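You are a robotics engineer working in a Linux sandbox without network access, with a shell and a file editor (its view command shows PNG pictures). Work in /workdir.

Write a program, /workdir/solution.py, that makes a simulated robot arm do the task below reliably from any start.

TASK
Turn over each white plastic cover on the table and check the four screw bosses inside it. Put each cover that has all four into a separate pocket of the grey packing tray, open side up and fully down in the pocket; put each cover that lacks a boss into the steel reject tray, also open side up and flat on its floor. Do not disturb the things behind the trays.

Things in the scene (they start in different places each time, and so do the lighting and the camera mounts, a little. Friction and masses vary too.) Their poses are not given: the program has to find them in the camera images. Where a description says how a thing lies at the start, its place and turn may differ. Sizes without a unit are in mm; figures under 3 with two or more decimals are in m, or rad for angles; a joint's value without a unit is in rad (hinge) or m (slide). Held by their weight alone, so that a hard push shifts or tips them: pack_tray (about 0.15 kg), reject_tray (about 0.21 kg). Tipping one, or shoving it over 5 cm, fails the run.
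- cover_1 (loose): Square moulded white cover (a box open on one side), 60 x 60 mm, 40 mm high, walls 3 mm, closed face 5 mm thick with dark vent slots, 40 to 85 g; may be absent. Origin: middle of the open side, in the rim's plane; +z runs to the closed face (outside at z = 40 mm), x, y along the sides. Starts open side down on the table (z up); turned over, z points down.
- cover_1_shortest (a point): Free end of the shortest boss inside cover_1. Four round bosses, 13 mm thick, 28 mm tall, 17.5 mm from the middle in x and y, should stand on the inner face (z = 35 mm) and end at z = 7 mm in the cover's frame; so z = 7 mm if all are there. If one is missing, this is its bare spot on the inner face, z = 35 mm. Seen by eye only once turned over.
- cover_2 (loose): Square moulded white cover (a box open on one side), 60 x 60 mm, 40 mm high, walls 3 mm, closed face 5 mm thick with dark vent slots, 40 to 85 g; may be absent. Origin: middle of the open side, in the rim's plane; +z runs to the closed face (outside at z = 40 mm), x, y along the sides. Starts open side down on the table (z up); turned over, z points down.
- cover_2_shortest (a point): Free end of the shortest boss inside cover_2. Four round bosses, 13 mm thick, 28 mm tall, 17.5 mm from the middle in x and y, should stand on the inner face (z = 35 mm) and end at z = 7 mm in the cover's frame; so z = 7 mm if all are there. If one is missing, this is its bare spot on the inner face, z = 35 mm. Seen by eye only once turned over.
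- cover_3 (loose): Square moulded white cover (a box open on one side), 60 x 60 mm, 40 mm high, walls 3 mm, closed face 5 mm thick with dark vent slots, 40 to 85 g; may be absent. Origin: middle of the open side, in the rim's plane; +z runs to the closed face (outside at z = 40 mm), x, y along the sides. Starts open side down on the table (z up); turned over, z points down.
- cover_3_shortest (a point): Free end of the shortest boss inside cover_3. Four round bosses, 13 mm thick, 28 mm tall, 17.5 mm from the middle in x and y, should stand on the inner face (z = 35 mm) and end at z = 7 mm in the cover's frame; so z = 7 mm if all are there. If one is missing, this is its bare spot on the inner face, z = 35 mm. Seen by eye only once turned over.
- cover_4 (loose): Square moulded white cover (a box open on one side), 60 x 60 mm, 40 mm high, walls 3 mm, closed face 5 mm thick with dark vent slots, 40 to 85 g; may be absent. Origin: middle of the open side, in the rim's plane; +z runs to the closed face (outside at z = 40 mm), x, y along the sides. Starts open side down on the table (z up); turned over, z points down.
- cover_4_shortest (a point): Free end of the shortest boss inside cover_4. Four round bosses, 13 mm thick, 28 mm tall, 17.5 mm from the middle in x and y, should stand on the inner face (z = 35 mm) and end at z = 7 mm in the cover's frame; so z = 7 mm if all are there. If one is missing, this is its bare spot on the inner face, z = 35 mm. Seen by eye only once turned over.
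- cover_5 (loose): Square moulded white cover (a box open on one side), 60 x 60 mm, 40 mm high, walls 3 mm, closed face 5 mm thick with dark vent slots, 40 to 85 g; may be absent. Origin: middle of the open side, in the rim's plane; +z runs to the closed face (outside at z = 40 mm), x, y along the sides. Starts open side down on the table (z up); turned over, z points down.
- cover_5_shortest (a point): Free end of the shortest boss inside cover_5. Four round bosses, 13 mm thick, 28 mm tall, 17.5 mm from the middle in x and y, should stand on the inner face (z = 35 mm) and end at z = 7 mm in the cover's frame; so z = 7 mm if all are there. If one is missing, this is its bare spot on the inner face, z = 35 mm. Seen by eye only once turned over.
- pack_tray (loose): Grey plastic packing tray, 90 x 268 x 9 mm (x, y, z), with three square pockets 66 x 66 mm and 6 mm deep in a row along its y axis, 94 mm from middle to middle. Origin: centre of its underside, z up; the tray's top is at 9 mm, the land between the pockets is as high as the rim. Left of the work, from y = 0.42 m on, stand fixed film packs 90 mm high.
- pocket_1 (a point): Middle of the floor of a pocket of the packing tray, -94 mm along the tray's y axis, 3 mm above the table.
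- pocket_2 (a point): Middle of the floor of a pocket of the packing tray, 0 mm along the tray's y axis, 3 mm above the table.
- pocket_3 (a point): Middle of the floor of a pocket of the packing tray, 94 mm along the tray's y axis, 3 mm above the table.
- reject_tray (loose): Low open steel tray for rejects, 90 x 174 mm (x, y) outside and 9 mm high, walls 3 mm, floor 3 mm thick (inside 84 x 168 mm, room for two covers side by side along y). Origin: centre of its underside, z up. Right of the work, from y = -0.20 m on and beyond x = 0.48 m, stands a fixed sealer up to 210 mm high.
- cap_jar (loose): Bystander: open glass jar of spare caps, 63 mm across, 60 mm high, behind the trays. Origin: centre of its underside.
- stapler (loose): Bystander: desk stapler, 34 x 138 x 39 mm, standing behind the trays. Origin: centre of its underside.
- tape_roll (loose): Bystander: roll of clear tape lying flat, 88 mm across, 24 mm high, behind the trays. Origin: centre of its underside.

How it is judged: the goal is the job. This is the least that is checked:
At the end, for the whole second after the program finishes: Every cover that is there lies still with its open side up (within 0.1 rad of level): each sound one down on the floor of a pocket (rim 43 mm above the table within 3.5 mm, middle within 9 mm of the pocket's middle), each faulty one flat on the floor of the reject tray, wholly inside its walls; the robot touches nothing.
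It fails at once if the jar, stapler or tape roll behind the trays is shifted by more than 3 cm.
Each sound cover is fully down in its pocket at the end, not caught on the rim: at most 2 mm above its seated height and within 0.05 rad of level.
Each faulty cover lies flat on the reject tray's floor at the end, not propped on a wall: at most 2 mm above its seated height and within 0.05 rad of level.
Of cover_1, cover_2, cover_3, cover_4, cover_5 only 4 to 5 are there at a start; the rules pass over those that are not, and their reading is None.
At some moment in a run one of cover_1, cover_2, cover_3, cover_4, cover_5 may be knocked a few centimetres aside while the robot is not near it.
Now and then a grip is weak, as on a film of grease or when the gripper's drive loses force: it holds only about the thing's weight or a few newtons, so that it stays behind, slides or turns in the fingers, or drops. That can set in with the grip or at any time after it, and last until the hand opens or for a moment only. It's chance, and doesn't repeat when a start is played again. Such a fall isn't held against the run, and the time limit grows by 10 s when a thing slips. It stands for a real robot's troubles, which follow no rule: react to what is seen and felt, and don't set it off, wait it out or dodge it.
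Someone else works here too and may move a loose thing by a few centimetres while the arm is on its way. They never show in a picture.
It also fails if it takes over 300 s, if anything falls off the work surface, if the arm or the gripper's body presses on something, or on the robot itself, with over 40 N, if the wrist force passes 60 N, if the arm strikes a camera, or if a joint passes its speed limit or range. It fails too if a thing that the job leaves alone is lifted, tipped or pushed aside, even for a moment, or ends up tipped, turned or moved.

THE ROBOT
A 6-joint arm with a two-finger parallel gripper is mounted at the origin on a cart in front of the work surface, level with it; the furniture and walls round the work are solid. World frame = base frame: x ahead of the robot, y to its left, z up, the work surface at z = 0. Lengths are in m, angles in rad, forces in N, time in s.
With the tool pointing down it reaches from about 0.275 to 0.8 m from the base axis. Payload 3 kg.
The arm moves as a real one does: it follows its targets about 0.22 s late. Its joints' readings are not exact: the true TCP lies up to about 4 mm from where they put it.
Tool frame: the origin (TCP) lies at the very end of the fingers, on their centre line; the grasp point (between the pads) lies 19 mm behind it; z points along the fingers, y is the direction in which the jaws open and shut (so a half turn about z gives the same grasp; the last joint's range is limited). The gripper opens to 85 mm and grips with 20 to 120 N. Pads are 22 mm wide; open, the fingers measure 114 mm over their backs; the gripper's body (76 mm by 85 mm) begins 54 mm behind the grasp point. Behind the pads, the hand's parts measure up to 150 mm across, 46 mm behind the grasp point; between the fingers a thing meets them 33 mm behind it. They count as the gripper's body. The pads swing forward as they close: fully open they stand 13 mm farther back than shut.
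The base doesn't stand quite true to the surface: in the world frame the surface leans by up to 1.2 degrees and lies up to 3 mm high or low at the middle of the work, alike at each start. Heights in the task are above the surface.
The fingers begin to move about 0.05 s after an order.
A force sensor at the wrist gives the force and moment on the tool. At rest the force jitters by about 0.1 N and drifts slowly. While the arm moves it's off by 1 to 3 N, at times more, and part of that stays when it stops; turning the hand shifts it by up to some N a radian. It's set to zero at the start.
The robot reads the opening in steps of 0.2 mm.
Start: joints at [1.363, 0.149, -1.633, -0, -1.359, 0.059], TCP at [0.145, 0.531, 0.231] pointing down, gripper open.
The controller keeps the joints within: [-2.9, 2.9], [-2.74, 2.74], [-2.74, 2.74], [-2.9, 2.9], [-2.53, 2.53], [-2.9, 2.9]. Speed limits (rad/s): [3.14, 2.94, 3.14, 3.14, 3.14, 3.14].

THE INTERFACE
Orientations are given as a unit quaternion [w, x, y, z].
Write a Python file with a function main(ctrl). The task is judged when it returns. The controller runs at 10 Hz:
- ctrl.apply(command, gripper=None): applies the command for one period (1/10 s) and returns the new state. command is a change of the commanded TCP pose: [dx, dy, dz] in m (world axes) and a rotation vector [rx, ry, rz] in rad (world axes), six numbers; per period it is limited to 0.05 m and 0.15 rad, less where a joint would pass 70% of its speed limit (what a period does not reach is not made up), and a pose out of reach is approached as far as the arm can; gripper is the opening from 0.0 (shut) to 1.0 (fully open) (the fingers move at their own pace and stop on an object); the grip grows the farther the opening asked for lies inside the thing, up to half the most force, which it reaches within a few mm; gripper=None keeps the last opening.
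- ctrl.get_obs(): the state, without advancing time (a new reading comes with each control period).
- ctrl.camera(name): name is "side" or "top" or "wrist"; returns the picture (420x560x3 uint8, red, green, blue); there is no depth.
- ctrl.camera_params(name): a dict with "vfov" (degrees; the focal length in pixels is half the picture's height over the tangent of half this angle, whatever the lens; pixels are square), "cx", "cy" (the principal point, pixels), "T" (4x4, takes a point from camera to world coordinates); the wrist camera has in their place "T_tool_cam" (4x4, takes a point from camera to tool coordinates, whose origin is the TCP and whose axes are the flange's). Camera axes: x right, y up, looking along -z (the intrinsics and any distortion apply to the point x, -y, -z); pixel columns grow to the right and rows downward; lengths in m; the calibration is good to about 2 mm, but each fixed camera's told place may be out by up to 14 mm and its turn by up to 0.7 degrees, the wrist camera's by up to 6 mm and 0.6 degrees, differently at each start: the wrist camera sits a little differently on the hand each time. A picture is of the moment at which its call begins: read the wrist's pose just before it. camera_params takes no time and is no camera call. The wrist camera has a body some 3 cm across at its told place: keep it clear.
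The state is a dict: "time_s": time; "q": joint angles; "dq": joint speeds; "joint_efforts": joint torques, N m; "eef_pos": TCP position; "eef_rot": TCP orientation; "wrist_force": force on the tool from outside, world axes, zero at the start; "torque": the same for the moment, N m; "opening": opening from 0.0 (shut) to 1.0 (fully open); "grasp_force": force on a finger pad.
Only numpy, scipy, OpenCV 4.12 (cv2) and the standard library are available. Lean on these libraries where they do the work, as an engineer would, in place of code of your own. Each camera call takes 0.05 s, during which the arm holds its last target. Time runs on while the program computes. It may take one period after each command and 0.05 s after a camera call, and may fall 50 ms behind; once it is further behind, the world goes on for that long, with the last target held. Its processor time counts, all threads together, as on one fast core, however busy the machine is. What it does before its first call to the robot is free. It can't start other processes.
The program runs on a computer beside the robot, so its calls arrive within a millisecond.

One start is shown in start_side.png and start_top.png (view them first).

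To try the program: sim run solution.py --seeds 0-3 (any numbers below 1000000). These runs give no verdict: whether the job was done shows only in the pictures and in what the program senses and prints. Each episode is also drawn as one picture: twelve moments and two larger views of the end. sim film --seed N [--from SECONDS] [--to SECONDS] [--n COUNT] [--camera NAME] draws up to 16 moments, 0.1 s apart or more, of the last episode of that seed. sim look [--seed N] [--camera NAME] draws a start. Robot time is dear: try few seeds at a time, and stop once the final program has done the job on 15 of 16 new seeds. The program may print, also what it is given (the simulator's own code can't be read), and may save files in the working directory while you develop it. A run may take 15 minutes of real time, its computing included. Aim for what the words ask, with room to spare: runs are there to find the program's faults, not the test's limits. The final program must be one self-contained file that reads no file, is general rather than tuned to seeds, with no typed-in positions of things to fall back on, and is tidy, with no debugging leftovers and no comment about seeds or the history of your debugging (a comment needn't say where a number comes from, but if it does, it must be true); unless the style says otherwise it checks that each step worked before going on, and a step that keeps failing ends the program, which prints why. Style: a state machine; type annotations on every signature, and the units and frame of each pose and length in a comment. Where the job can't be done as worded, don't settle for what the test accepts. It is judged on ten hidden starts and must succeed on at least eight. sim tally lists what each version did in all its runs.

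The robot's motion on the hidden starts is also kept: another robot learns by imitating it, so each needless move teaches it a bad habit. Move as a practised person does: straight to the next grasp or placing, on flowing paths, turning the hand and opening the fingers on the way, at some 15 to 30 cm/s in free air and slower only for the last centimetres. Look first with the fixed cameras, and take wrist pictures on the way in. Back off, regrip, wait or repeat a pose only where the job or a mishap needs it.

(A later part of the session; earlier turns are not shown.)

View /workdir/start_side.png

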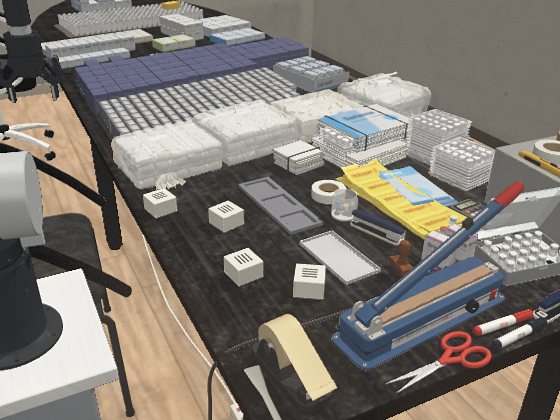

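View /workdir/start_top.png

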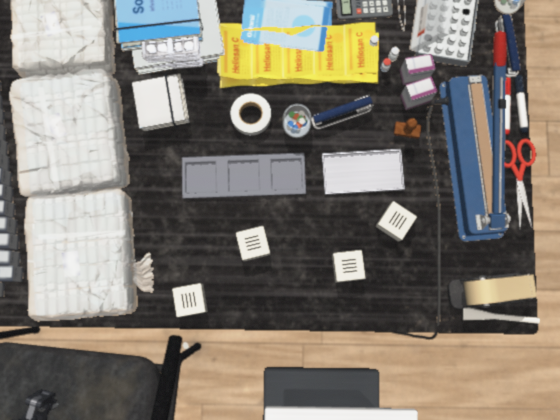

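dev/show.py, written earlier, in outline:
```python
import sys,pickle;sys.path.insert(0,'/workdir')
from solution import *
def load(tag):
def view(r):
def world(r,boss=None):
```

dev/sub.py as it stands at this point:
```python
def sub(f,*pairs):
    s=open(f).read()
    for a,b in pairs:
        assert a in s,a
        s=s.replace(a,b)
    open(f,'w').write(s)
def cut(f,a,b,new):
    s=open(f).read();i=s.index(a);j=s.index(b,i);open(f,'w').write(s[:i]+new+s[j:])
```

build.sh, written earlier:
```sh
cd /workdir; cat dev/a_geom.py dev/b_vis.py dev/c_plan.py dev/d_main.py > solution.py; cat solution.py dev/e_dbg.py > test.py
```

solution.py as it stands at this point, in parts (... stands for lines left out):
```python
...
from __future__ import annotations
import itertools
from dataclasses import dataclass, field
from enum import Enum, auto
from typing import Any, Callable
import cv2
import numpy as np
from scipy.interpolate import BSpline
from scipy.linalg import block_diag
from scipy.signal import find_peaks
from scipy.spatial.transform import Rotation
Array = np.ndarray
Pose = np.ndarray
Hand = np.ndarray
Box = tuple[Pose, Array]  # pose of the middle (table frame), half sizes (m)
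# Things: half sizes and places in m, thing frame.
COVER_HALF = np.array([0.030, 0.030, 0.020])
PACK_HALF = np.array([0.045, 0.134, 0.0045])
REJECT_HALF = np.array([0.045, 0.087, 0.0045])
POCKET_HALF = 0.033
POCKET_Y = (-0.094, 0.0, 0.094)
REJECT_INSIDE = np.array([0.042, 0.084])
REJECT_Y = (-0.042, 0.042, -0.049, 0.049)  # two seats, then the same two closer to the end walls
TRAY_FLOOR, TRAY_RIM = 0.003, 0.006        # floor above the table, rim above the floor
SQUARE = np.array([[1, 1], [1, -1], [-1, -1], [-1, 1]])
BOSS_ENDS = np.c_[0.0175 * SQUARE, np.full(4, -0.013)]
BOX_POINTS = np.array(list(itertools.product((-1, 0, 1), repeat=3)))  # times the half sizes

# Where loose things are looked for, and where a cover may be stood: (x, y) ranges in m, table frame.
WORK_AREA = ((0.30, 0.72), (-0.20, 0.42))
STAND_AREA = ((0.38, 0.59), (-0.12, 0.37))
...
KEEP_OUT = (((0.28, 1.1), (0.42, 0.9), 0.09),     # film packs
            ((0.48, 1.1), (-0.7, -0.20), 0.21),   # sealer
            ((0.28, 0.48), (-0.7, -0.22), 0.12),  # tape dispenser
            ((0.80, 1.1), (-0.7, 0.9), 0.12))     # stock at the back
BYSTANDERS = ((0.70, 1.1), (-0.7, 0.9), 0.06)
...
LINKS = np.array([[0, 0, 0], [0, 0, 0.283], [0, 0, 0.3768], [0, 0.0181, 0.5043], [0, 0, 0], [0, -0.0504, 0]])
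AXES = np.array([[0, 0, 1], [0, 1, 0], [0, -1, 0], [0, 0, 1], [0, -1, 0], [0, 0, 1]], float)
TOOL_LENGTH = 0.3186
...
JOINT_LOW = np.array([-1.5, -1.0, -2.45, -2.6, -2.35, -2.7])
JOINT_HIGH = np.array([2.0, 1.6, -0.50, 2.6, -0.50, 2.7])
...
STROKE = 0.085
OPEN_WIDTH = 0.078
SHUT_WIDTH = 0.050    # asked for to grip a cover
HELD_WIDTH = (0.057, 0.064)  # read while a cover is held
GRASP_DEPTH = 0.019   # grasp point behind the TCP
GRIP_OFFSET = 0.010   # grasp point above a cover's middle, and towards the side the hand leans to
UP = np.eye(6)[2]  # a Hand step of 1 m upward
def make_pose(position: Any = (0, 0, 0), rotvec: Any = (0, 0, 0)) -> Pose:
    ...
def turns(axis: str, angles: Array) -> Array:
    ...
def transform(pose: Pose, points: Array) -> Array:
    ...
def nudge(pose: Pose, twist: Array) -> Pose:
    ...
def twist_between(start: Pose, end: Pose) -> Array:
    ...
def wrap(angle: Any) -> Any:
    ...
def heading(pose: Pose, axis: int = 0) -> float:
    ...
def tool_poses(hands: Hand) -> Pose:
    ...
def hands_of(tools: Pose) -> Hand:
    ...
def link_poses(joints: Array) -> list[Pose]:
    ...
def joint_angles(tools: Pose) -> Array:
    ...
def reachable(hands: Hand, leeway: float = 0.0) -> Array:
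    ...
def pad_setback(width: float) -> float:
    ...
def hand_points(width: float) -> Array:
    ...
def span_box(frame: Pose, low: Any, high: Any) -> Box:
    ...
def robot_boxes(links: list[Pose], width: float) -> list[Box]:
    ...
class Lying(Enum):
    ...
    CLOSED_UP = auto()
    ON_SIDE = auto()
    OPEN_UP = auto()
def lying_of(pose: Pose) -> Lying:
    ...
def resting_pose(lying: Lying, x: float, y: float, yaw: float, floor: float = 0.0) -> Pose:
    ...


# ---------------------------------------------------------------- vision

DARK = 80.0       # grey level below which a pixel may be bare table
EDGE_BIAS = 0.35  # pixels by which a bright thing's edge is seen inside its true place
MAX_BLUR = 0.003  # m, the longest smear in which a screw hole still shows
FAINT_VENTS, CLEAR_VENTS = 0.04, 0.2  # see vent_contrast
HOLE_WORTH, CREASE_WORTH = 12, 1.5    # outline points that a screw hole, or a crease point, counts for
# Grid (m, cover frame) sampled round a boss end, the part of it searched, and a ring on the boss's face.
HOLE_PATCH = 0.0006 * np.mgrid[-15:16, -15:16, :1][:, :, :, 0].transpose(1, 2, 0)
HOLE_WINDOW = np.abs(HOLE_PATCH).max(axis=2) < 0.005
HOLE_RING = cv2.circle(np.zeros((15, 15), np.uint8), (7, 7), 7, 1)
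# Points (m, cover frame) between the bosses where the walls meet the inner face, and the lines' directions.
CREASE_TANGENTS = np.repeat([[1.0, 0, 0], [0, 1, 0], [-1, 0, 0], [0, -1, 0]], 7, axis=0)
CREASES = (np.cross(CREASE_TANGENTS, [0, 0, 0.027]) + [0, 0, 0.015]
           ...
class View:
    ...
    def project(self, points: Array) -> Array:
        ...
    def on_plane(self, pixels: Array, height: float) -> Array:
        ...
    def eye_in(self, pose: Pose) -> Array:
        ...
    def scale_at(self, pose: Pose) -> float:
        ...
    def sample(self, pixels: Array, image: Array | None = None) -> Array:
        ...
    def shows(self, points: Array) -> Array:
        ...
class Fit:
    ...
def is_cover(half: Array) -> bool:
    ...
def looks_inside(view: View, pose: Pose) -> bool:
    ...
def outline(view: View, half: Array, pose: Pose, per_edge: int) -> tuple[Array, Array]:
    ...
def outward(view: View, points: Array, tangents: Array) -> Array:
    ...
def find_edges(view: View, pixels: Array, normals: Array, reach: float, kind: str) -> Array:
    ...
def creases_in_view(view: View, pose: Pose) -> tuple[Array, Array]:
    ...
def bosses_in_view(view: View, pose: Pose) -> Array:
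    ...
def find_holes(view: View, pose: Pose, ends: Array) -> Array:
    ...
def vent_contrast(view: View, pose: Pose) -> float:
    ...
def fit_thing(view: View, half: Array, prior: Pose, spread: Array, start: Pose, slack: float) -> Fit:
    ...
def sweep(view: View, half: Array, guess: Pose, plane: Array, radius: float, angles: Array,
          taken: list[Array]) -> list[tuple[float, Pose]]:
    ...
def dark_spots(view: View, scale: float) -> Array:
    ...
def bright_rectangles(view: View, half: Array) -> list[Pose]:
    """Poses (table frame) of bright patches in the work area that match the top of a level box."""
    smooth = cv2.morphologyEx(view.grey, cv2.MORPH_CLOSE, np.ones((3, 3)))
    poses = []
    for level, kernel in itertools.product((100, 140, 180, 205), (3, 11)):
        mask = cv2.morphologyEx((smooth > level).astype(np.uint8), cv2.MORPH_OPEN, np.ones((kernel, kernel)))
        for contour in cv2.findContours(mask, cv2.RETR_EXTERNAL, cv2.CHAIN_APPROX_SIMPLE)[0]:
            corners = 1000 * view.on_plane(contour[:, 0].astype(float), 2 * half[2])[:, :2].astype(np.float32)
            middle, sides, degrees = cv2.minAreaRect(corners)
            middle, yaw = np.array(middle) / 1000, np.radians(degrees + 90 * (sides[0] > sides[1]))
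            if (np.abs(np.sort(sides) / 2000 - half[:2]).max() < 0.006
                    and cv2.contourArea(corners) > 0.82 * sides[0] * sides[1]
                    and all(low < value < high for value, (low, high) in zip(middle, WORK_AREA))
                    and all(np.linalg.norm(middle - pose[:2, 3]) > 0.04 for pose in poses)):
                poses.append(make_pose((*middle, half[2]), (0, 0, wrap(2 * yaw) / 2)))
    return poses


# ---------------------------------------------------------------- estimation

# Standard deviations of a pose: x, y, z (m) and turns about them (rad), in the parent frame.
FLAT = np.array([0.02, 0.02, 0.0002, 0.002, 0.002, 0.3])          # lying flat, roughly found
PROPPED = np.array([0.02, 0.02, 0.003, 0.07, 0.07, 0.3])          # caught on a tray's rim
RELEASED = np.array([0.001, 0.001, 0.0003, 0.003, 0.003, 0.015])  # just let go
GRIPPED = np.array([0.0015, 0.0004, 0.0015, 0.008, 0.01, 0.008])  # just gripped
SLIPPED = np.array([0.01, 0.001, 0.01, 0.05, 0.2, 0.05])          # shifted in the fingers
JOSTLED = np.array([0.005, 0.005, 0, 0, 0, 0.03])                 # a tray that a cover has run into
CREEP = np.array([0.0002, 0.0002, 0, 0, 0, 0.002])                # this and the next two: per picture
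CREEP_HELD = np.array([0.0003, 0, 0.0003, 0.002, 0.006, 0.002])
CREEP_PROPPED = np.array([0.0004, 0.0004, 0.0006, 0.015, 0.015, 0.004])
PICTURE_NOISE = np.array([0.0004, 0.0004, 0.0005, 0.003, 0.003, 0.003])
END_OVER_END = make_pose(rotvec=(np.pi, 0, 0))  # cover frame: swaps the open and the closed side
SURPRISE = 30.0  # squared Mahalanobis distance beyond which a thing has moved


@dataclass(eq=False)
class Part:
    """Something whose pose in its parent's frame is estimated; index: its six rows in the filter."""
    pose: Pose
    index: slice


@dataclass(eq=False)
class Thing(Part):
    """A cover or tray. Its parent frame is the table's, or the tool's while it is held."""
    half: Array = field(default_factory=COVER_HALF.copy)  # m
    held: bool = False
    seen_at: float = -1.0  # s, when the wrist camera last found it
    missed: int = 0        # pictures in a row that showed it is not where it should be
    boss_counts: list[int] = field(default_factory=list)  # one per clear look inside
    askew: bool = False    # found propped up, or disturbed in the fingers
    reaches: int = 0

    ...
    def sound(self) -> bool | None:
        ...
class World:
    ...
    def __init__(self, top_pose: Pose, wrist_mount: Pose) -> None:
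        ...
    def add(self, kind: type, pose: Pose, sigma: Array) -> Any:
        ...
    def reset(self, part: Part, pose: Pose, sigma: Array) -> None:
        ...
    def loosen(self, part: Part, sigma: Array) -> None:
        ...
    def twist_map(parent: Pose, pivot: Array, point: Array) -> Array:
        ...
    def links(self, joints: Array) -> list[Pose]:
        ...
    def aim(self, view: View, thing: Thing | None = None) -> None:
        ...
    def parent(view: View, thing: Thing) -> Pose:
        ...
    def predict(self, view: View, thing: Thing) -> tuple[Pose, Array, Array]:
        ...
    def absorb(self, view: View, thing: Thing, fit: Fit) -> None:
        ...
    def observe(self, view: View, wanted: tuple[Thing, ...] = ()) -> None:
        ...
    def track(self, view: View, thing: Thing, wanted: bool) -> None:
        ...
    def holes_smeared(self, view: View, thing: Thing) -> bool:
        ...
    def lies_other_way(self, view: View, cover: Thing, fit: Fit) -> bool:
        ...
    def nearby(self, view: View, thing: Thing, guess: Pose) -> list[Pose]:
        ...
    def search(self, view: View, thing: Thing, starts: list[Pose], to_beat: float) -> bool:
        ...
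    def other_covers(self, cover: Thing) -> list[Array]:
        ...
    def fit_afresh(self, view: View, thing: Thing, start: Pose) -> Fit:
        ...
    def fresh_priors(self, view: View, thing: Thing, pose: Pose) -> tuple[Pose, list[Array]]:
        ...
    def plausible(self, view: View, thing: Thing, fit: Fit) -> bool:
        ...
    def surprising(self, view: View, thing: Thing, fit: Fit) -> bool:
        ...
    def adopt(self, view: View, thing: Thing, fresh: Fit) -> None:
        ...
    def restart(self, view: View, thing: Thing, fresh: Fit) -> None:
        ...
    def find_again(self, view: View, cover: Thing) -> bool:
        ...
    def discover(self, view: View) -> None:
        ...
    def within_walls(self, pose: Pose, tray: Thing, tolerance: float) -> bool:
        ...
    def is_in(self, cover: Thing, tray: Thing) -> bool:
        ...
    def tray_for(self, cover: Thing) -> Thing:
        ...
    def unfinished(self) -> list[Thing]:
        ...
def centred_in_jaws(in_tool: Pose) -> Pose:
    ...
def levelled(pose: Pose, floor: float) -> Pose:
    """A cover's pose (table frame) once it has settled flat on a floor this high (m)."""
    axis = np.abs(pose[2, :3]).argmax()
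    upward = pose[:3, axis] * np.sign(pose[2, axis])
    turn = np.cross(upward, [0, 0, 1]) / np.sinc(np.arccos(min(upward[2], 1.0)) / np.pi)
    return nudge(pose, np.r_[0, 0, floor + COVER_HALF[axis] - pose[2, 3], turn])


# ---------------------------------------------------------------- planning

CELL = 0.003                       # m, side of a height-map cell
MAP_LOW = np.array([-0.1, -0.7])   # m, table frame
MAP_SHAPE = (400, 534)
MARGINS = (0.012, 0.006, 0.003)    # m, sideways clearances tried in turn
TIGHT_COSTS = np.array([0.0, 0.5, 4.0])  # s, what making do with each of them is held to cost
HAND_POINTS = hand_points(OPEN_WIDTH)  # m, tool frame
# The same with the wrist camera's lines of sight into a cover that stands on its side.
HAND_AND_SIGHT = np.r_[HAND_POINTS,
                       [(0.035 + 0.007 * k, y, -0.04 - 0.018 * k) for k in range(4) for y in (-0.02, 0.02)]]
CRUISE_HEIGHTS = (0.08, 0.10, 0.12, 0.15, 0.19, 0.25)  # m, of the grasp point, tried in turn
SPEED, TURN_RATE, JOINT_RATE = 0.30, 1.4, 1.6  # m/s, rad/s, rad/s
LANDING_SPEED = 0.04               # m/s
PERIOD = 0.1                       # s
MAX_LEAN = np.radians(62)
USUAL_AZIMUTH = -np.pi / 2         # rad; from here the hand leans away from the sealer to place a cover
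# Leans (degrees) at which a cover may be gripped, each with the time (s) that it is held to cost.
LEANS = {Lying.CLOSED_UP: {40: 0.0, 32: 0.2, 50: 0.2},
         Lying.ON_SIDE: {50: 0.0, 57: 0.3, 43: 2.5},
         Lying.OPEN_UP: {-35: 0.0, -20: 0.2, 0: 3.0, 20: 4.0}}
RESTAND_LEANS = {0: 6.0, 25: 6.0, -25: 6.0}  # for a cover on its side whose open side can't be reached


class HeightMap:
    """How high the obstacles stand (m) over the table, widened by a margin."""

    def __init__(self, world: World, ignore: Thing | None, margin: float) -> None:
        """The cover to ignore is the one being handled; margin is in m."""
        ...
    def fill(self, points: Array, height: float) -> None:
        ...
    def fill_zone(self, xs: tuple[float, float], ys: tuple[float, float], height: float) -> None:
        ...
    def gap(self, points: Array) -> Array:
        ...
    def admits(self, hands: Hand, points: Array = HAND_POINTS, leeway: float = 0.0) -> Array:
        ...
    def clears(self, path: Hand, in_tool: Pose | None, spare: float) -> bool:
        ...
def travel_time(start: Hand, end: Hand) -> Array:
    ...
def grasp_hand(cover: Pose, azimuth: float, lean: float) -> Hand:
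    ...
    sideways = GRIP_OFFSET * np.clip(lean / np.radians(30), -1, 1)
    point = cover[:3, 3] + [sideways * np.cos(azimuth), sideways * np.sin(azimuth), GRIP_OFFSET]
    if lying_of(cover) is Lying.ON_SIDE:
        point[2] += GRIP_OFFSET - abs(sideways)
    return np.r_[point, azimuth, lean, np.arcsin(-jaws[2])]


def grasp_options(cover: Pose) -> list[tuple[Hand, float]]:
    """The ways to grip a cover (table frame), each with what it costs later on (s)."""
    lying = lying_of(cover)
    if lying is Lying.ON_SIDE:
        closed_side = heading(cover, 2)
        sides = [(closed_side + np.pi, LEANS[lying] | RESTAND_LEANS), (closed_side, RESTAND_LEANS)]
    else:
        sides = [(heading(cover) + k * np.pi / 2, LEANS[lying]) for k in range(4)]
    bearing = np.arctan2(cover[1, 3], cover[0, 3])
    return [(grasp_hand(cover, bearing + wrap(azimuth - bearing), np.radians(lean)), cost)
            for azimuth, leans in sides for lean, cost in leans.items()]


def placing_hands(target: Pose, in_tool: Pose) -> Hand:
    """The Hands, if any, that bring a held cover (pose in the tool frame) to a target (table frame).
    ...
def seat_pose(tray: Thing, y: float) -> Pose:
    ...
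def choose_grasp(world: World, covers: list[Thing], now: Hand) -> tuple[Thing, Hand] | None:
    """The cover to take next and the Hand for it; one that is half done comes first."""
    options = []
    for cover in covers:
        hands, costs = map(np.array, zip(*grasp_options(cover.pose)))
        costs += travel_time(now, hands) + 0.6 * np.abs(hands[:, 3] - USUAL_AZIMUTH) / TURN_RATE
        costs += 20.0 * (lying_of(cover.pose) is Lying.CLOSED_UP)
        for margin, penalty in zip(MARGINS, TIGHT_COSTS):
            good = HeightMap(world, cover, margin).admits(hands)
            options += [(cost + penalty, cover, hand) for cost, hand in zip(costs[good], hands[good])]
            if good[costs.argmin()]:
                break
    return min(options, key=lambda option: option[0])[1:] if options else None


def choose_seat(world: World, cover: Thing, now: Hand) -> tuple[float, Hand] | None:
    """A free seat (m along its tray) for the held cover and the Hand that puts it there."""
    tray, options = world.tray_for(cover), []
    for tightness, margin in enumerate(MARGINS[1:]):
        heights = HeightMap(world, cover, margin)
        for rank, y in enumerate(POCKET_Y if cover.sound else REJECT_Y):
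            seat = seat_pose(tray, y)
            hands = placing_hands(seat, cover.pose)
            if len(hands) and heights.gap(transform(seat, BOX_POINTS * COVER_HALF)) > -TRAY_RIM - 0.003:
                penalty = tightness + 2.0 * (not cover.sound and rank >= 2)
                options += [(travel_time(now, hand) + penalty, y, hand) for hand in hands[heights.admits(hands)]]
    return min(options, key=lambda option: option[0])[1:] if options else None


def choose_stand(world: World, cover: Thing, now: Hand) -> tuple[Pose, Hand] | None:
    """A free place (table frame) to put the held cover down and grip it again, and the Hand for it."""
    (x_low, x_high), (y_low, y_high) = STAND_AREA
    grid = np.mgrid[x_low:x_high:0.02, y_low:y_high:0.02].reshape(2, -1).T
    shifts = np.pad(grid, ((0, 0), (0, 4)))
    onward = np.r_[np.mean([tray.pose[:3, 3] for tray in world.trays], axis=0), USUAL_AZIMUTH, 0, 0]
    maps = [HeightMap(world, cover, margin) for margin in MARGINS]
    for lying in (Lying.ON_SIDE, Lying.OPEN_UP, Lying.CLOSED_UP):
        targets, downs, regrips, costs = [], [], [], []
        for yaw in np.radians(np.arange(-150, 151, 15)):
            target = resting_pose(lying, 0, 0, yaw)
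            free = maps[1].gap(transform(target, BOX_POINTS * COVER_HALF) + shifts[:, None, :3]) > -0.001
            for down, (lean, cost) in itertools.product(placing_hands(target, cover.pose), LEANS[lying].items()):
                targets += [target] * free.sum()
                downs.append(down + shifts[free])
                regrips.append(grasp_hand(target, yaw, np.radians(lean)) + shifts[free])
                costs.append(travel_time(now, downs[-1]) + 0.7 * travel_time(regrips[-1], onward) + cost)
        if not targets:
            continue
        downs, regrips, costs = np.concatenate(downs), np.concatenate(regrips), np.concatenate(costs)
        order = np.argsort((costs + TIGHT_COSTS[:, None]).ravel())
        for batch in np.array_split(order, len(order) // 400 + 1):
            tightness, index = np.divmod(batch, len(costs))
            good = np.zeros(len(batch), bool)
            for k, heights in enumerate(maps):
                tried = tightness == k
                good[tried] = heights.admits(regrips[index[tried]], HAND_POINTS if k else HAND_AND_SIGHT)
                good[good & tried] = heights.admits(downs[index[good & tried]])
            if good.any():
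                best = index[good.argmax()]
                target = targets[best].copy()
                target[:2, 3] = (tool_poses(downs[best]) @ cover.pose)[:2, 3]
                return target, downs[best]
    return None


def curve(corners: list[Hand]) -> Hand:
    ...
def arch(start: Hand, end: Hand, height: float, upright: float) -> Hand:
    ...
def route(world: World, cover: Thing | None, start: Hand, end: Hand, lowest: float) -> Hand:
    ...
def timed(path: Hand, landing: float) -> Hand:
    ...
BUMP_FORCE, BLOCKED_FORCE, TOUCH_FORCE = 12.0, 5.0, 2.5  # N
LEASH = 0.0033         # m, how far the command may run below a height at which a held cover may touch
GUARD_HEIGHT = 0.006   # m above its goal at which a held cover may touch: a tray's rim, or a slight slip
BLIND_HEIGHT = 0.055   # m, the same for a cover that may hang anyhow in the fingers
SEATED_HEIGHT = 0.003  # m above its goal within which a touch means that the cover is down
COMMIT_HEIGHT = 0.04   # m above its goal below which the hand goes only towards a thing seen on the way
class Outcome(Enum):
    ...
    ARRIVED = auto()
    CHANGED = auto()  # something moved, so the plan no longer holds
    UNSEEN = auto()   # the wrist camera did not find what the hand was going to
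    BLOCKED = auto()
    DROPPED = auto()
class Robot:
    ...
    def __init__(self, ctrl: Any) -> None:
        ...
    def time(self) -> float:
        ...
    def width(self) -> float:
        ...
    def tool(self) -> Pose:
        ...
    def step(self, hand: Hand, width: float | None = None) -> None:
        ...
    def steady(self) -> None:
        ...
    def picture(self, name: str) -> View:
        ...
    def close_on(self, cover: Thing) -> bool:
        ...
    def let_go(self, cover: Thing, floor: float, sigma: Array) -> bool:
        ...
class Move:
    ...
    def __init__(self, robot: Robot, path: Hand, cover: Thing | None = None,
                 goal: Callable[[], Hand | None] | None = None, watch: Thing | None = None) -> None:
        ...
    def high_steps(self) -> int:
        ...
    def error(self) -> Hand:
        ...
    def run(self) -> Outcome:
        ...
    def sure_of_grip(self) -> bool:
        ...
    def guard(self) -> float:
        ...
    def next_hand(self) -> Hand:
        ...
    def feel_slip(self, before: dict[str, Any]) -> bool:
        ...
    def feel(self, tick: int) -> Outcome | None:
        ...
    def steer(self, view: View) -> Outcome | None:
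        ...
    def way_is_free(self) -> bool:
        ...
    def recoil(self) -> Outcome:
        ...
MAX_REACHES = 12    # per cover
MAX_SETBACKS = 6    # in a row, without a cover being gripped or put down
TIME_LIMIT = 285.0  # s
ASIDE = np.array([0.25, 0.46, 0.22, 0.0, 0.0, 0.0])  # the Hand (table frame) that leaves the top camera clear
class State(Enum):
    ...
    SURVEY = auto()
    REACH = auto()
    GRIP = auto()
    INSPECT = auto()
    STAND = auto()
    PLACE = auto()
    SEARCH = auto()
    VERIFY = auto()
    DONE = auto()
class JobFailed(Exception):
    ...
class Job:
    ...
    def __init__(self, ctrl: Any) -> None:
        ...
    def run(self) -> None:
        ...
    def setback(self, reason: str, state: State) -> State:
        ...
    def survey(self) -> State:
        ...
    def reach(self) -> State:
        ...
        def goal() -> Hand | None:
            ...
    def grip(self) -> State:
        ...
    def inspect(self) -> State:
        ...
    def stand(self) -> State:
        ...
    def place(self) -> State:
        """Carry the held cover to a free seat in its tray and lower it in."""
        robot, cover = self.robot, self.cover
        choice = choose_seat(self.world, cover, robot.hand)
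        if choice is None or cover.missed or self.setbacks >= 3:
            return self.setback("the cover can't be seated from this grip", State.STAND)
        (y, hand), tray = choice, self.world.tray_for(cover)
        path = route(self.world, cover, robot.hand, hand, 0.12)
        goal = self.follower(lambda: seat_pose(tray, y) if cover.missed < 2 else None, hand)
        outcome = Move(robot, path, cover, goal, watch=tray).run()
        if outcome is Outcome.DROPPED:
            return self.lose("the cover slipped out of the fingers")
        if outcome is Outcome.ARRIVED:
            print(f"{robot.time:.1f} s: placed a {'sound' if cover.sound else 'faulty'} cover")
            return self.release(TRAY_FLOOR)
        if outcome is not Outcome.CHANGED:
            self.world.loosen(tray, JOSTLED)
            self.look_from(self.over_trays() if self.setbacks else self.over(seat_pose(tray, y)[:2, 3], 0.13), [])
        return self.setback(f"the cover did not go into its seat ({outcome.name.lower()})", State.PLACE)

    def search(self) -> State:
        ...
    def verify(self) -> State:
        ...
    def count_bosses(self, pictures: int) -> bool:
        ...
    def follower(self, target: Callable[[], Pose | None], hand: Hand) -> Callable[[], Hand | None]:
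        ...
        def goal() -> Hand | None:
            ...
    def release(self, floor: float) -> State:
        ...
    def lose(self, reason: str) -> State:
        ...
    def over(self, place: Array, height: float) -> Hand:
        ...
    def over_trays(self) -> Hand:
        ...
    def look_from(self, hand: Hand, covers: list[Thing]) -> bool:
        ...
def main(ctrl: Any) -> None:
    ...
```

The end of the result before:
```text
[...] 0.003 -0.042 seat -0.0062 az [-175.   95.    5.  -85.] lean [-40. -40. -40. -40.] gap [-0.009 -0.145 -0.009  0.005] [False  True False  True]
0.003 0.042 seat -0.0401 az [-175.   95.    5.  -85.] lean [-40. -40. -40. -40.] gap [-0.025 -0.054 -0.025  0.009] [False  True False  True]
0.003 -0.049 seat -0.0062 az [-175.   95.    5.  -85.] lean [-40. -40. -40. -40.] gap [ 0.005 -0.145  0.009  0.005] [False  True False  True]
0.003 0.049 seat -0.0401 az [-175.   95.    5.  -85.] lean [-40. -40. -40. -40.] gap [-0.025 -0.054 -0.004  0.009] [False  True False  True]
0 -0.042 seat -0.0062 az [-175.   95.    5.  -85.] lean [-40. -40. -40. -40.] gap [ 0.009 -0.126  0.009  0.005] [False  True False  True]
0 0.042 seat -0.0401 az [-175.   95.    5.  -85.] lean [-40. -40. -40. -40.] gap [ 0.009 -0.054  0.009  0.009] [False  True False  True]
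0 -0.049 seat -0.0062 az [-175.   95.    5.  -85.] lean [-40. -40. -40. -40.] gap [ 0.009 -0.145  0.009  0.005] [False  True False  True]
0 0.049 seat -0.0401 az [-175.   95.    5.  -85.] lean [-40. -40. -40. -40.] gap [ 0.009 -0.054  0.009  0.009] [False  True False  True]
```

```bash
cd /workdir/dev && export OPENBLAS_NUM_THREADS=1 && cat > cs2.py <<'E'
from show import *
REC,LOG=load('3795_1447')
r=next(r for r in REC if r['state']=='reach' and r['time']>18);W,w=world(r);c=w[0];print(r['time'],c.pose[:3,3],heading(c.pose,2),JOINT_LOW,JOINT_HIGH)
for hand,cost in grasp_options(c.pose)[:3]:
    print(np.degrees(hand[3:5]).round(1),joint_angles(tool_poses(hand[None])),[HeightMap(W,c,m).gap(transform(tool_poses(hand[None]),HAND_POINTS)).round(4) for m in MARGINS])
E
python3 cs2.py; cat plan_test.py
```

```text
18.55 [0.5  0.2  0.03] 1.569921139231432 [-1.5  -1.   -2.45 -2.6  -2.35 -2.7 ] [ 2.   1.6 -0.5  2.6 -0.5  2.7]
[-90.1  50. ] [[-0.061  0.476 -1.876  1.002 -1.137  0.896]] [array([0.017]), array([0.017]), array([0.017])]
[-90.1  57. ] [[-0.112  0.545 -1.855  1.088 -1.225  0.795]] [array([-0.]), array([-0.]), array([-0.])]
[-90.1  43. ] [[-0.002  0.418 -1.891  0.899 -1.058  1.015]] [array([0.017]), array([0.017]), array([0.017])]
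import sys,time;sys.path.insert(0,'.')
from solution import *
rng=np.random.default_rng(0);bad=0;Q=[];T=[];stats=[]
for trial in range(40):
    W=World(np.eye(4),np.eye(4))
    for half,p,a in((PACK_HALF,(rng.uniform(.55,.65),rng.uniform(.2,.26)),.5),(REJECT_HALF,(rng.uniform(.58,.65),rng.uniform(-.03,.1)*0-.02),.15)):
        t=W.add(Thing,make_pose((*p,.0045),(0,0,rng.uniform(-a,a))),FLAT);t.half=half;W.trays.append(t)
    hm=HeightMap(W,None,.015)
    while len(W.covers)<5:
        p=resting_pose(Lying.CLOSED_UP,rng.uniform(.36,.52),rng.uniform(-.1,.36),rng.uniform(0,6))
        if all(np.linalg.norm(p[:2,3]-c.pose[:2,3])>.098 for c in W.covers) and hm.gap(transform(p,BOX_POINTS*COVER_HALF))>-.001: W.covers.append(W.add(Thing,p,FLAT))
    kinds=dict(zip(W.covers,rng.permutation([4,4,4,3,3])));now=np.array([.145,.53,.25,1.3,0,0]);tt=0
    def go(c,h,lo):
        global now,tt
        p=route(W,c,now,h,lo);tt+=len(timed(p,.04))*.1;stats.append((p[:,2].max(),reachable(p).all()));now=h;Q.append(joint_angles(tool_poses(p)))
    for k in range(14):
        left=W.unfinished()
        if not left:break
        t0=time.time();ch=choose_grasp(W,left,now);t1=time.time()-t0
        if ch is None: print(trial,'nograsp');break
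        c,h=ch;ly=lying_of(c.pose)
        if ly is Lying.ON_SIDE: c.boss_counts=[kinds[c]]*2;now=h;tt+=1.5
        else: go(c,h,.12)
        c.pose=np.linalg.inv(tool_poses(h))@c.pose;c.held=True
        t0=time.time();ch=choose_seat(W,c,now) if c.sound is not None else None
        if ch is None:
            if c.sound is not None: print(trial,'noseat',np.degrees(h[3:]),c.sound)
            ch=choose_stand(W,c,now)
            if ch is None: print(trial,'nostand');break
            if lying_of(ch[0]) is not Lying.ON_SIDE: print(trial,'stand',lying_of(ch[0]))
        T.append((t1,time.time()-t0));
        if trial<2: print(ly.name,h[:2].round(2),np.degrees(h[3:]).round(),'->',ch[1][:2].round(2),np.degrees(ch[1][3:]).round())
        go(c,ch[1],.08 if ly is Lying.CLOSED_UP else .12);c.pose=tool_poses(now)@c.pose;c.held=False
    if k!=10: print(trial,k,tt)
T=np.array(T);print(T.mean(0),T.max(0),tt);s=np.array(stats);print(np.histogram(s[:,0],[0,.085,.105,.125,.155,.195,.3])[0],s[:,1].mean())
Q=np.array(Q);print(Q.min((0,1)),Q.max((0,1)),np.sort(Q[:,:,4].max(1))[-20:])
```

```bash
cd /workdir/dev && export OPENBLAS_NUM_THREADS=1 && (cd ..; python3 dev/plan_test.py | tail -n +21 | cut -c1-200) ; cat > e5.py <<'E'
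from sub import *
sub('b_vis.py',("""    reaches: int = 0
""","""    cramped: bool = False  # has been held in a grip that left the hand no room at any seat
    reaches: int = 0       # times that the hand has set out for it
"""),
("""REJECT_Y""","REJECT_Y") if 0 else ("FAINT_VENTS, CLEAR","FAINT_VENTS, CLEAR"))
sub('a_geom.py',("""REJECT_Y = (-0.042, 0.042, -0.049, 0.049)  # two seats, then the same two closer to the end walls
""","""REJECT_Y = (-0.042, 0.042, -0.049, 0.049)  # two seats, then the same two closer to the end walls
"""))
sub('c_plan.py',("Lying.ON_SIDE: {50: 0.0, 57: 0.3, 43: 2.5},","Lying.ON_SIDE: {53: 0.0, 59: 0.4, 48: 1.0},"),
("""RESTAND_LEANS = {0: 6.0, 25: 6.0, -25: 6.0}  # for a cover on its side whose open side can't be reached
""","""CRAMPED_LEANS = {59: 0.0, 53: 3.0}           # on its side: the steeper, the more upright the hand at the seat
RESTAND_LEANS = {0: 6.0, 25: 6.0, -25: 6.0}  # for a cover on its side whose open side can't be reached
"""),
('''def grasp_options(cover: Pose) -> list[tuple[Hand, float]]:
    """The ways to grip a cover (table frame), each with what it costs later on (s)."""
    lying = lying_of(cover)
    if lying is Lying.ON_SIDE:
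        closed_side = heading(cover, 2)
        sides = [(closed_side + np.pi, LEANS[lying] | RESTAND_LEANS), (closed_side, RESTAND_LEANS)]
    else:
        sides = [(heading(cover) + k * np.pi / 2, LEANS[lying]) for k in range(4)]
    bearing = np.arctan2(cover[1, 3], cover[0, 3])
    return [(grasp_hand(cover, bearing''','''def leans_for(cover: Thing, lying: Lying) -> dict[int, float]:
    """The leans (degrees) at which to grip a cover that lies this way, with their costs (s)."""
    return CRAMPED_LEANS if cover.cramped and lying is Lying.ON_SIDE else LEANS[lying]


def grasp_options(cover: Thing) -> list[tuple[Hand, float]]:
    """The Hands that grip a cover, each with what it costs later on (s)."""
    pose, lying = cover.pose, lying_of(cover.pose)
    if lying is Lying.ON_SIDE:
        closed_side = heading(pose, 2)
        sides = [(closed_side + np.pi, leans_for(cover, lying) | RESTAND_LEANS), (closed_side, RESTAND_LEANS)]
    else:
        sides = [(heading(pose) + k * np.pi / 2, leans_for(cover, lying)) for k in range(4)]
    bearing = np.arctan2(pose[1, 3], pose[0, 3])
    return [(grasp_hand(pose, bearing'''),
("grasp_options(cover.pose)","grasp_options(cover)"),
("""        costs += 20.0 * (lying_of(cover.pose) is Lying.CLOSED_UP)
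""","""        costs += 20.0 * (lying_of(cover.pose) is Lying.CLOSED_UP) + 8.0 * cover.cramped
"""),
("""penalty = tightness + 2.0 * (not cover.sound and rank >= 2)""","""penalty = tightness + (0.0 if cover.sound else 1.0 * rank)"""),
('''and the Hand that puts it there."""''','''and the Hand that puts it there.

    The far reject seat is filled first, so that the hand need not lean over a cover to fill the other.
    """'''),
("""            for down, (lean, cost) in itertools.product(placing_hands(target, cover.pose), LEANS[lying].items()):
""","""            for down, (lean, cost) in itertools.product(placing_hands(target, cover.pose), leans.items()):
"""),
("""        targets, downs, regrips, costs = [], [], [], []
""","""        leans, targets, downs, regrips, costs = leans_for(cover, lying), [], [], [], []
"""))
sub('d_main.py',("""        if choice is None or cover.missed""","""        cover.cramped |= choice is None
        if choice is None or cover.missed"""))
E
python3 e5.py && sh build.sh && cd .. && awk 'length>120' solution.py; python3 dev/plan_test.py | cut -c1-200
```

```text
5 stand Lying.CLOSED_UP
5 11 44.1
25 stand Lying.CLOSED_UP
25 11 43.4
[0.00888786 0.01391679] [0.02414227 0.35210705] 44.40000000000001
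[170  11 373   7   3  40] 0.9221854304635762
[-0.73599718 -0.59688657 -2.56802163 -2.08256584 -2.06604853 -2.4989363 ] [ 1.36256327  1.23647783 -0.65544095  1.84590319 -0.38362483  2.69736549] [-0.43479435 -0.431747   -0.42764171 -0.42723518 -0.
 -0.40848164 -0.40759593 -0.40401187 -0.40345156 -0.40279368 -0.40261127
 -0.40233413 -0.40177971 -0.39842271 -0.39178227 -0.38937897 -0.38456851
 -0.38420856 -0.38362483]
CLOSED_UP [0.4  0.33] [-54.  40.  -0.] -> [0.4  0.29] [-60. -50.   0.]
ON_SIDE [0.4  0.27] [-60.  48.   0.] -> [0.61 0.23] [-72. -42.  -0.]
CLOSED_UP [0.46 0.23] [-83.  40.  -0.] -> [0.47 0.28] [  0. -50.   0.]
ON_SIDE [0.49 0.28] [ 0. 53.  0.] -> [ 0.59 -0.05] [-83. -37.   0.]
CLOSED_UP [0.41 0.08] [-80.  40.   0.] -> [0.38 0.19] [-75. -50.   0.]
ON_SIDE [0.38 0.17] [-75.  53.   0.] -> [0.58 0.03] [-83. -37.   0.]
CLOSED_UP [0.51 0.13] [-62.  40.  -0.] -> [0.5  0.15] [-90. -50.   0.]
ON_SIDE [0.5  0.13] [-90.  53.   0.] -> [0.64 0.14] [-72. -37.  -0.]
CLOSED_UP [ 0.41 -0.04] [-115.   40.   -0.] -> [0.42 0.05] [-105.  -50.   -0.]
ON_SIDE [0.42 0.03] [-105.   53.    0.] -> [0.59 0.3 ] [108. -37.  -0.]
CLOSED_UP [0.43 0.3 ] [-18.  40.  -0.] -> [0.5  0.21] [-60. -50.   0.]
ON_SIDE [0.5  0.19] [-60.  53.   0.] -> [0.56 0.26] [-64. -37.   0.]
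CLOSED_UP [0.38 0.2 ] [-114.   40.    0.] -> [0.43 0.32] [  0. -50.  -0.]
ON_SIDE [0.45 0.32] [-0. 53.  0.] -> [0.61 0.18] [-64. -37.   0.]
CLOSED_UP [0.39 0.07] [-47.  32.   0.] -> [0.5  0.13] [-60. -58.  -0.]
ON_SIDE [0.5  0.11] [-60.  53.   0.] -> [ 0.64 -0.05] [-83. -37.   0.]
CLOSED_UP [ 0.4  -0.02] [-129.   40.    0.] -> [0.43 0.32] [  0. -50.  -0.]
ON_SIDE [0.45 0.32] [-0. 53. -0.] -> [0.53 0.33] [116. -37.   0.]
CLOSED_UP [ 0.52 -0.07] [-8. 40. -0.] -> [0.53 0.02] [ 30. -50.  -0.]
ON_SIDE [0.55 0.03] [30. 53.  0.] -> [0.63 0.03] [-83. -37.   0.]
4 stand Lying.CLOSED_UP
4 11 46.0
5 stand Lying.CLOSED_UP
5 11 43.8
25 stand Lying.CLOSED_UP
25 11 44.09999999999999
[0.00809039 0.01345318] [0.01626492 0.37287188] 44.30000000000002
[173   7 377   5   4  40] 0.9257425742574258
[-0.68539189 -0.59688657 -2.56802163 -2.08256584 -2.12919077 -2.6719747 ] [ 1.36256327  1.25828118 -0.64197488  2.2688301  -0.26340486  2.69684706] [-0.45295956 -0.43772862 -0.43479435 -0.431747   -0.
 -0.41199713 -0.40848164 -0.40759593 -0.40279368 -0.40261127 -0.40233413
 -0.40177971 -0.39842271 -0.38456851 -0.38420856 -0.38362483 -0.38139824
 -0.26603314 -0.26340486]
```

```bash
cd /workdir && export OPENBLAS_NUM_THREADS=1 && sed 's/stats.append((p/(not reachable(p,.12).all()) and print("far",trial,now.round(2),h.round(2),len(timed(p,.04)),joint_angles(tool_poses(p))[[0,-1]].round(2));stats.append((p/; s/range(40)/range(80)/' dev/plan_test.py > dev/pt2.py && python3 dev/pt2.py | tail -n +21 | cut -c1-200
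```

```text
4 stand Lying.CLOSED_UP
4 11 46.0
5 stand Lying.CLOSED_UP
5 11 43.8
far 8 [ 0.52  0.06  0.03 -1.07  0.56  0.  ] [ 0.53  0.04  0.04  0.26 -1.01  0.  ] 36 [[-0.09  0.58 -1.62  0.47 -1.31  0.77]
 [-0.28  0.17 -2.45  2.27 -0.6  -2.67]]
far 19 [ 0.47  0.04  0.03 -0.79  0.56  0.  ] [ 0.53  0.04  0.04  0.26 -1.01 -0.  ] 34 [[-0.07  0.56 -1.66  0.36 -1.38  0.56]
 [-0.28  0.17 -2.45  2.27 -0.6  -2.67]]
25 stand Lying.CLOSED_UP
25 11 44.09999999999999
41 stand Lying.CLOSED_UP
41 11 42.4
[0.00789553 0.01257103] [0.01930404 0.36807895] 40.5
[344  13 756   8   7  80] 0.9379139072847682
[-0.76515159 -0.77034087 -2.56802163 -2.08256584 -2.12919077 -2.6719747 ] [ 1.36256327  1.26674676 -0.62089644  2.2688301  -0.26340486  2.69967648] [-0.41392211 -0.41199713 -0.41121183 -0.40848164 -0.
 -0.40716157 -0.40383298 -0.40343754 -0.40279368 -0.40261127 -0.40233413
 -0.40177971 -0.39842271 -0.38456851 -0.38420856 -0.38362483 -0.38139824
 -0.26603314 -0.26340486]
```

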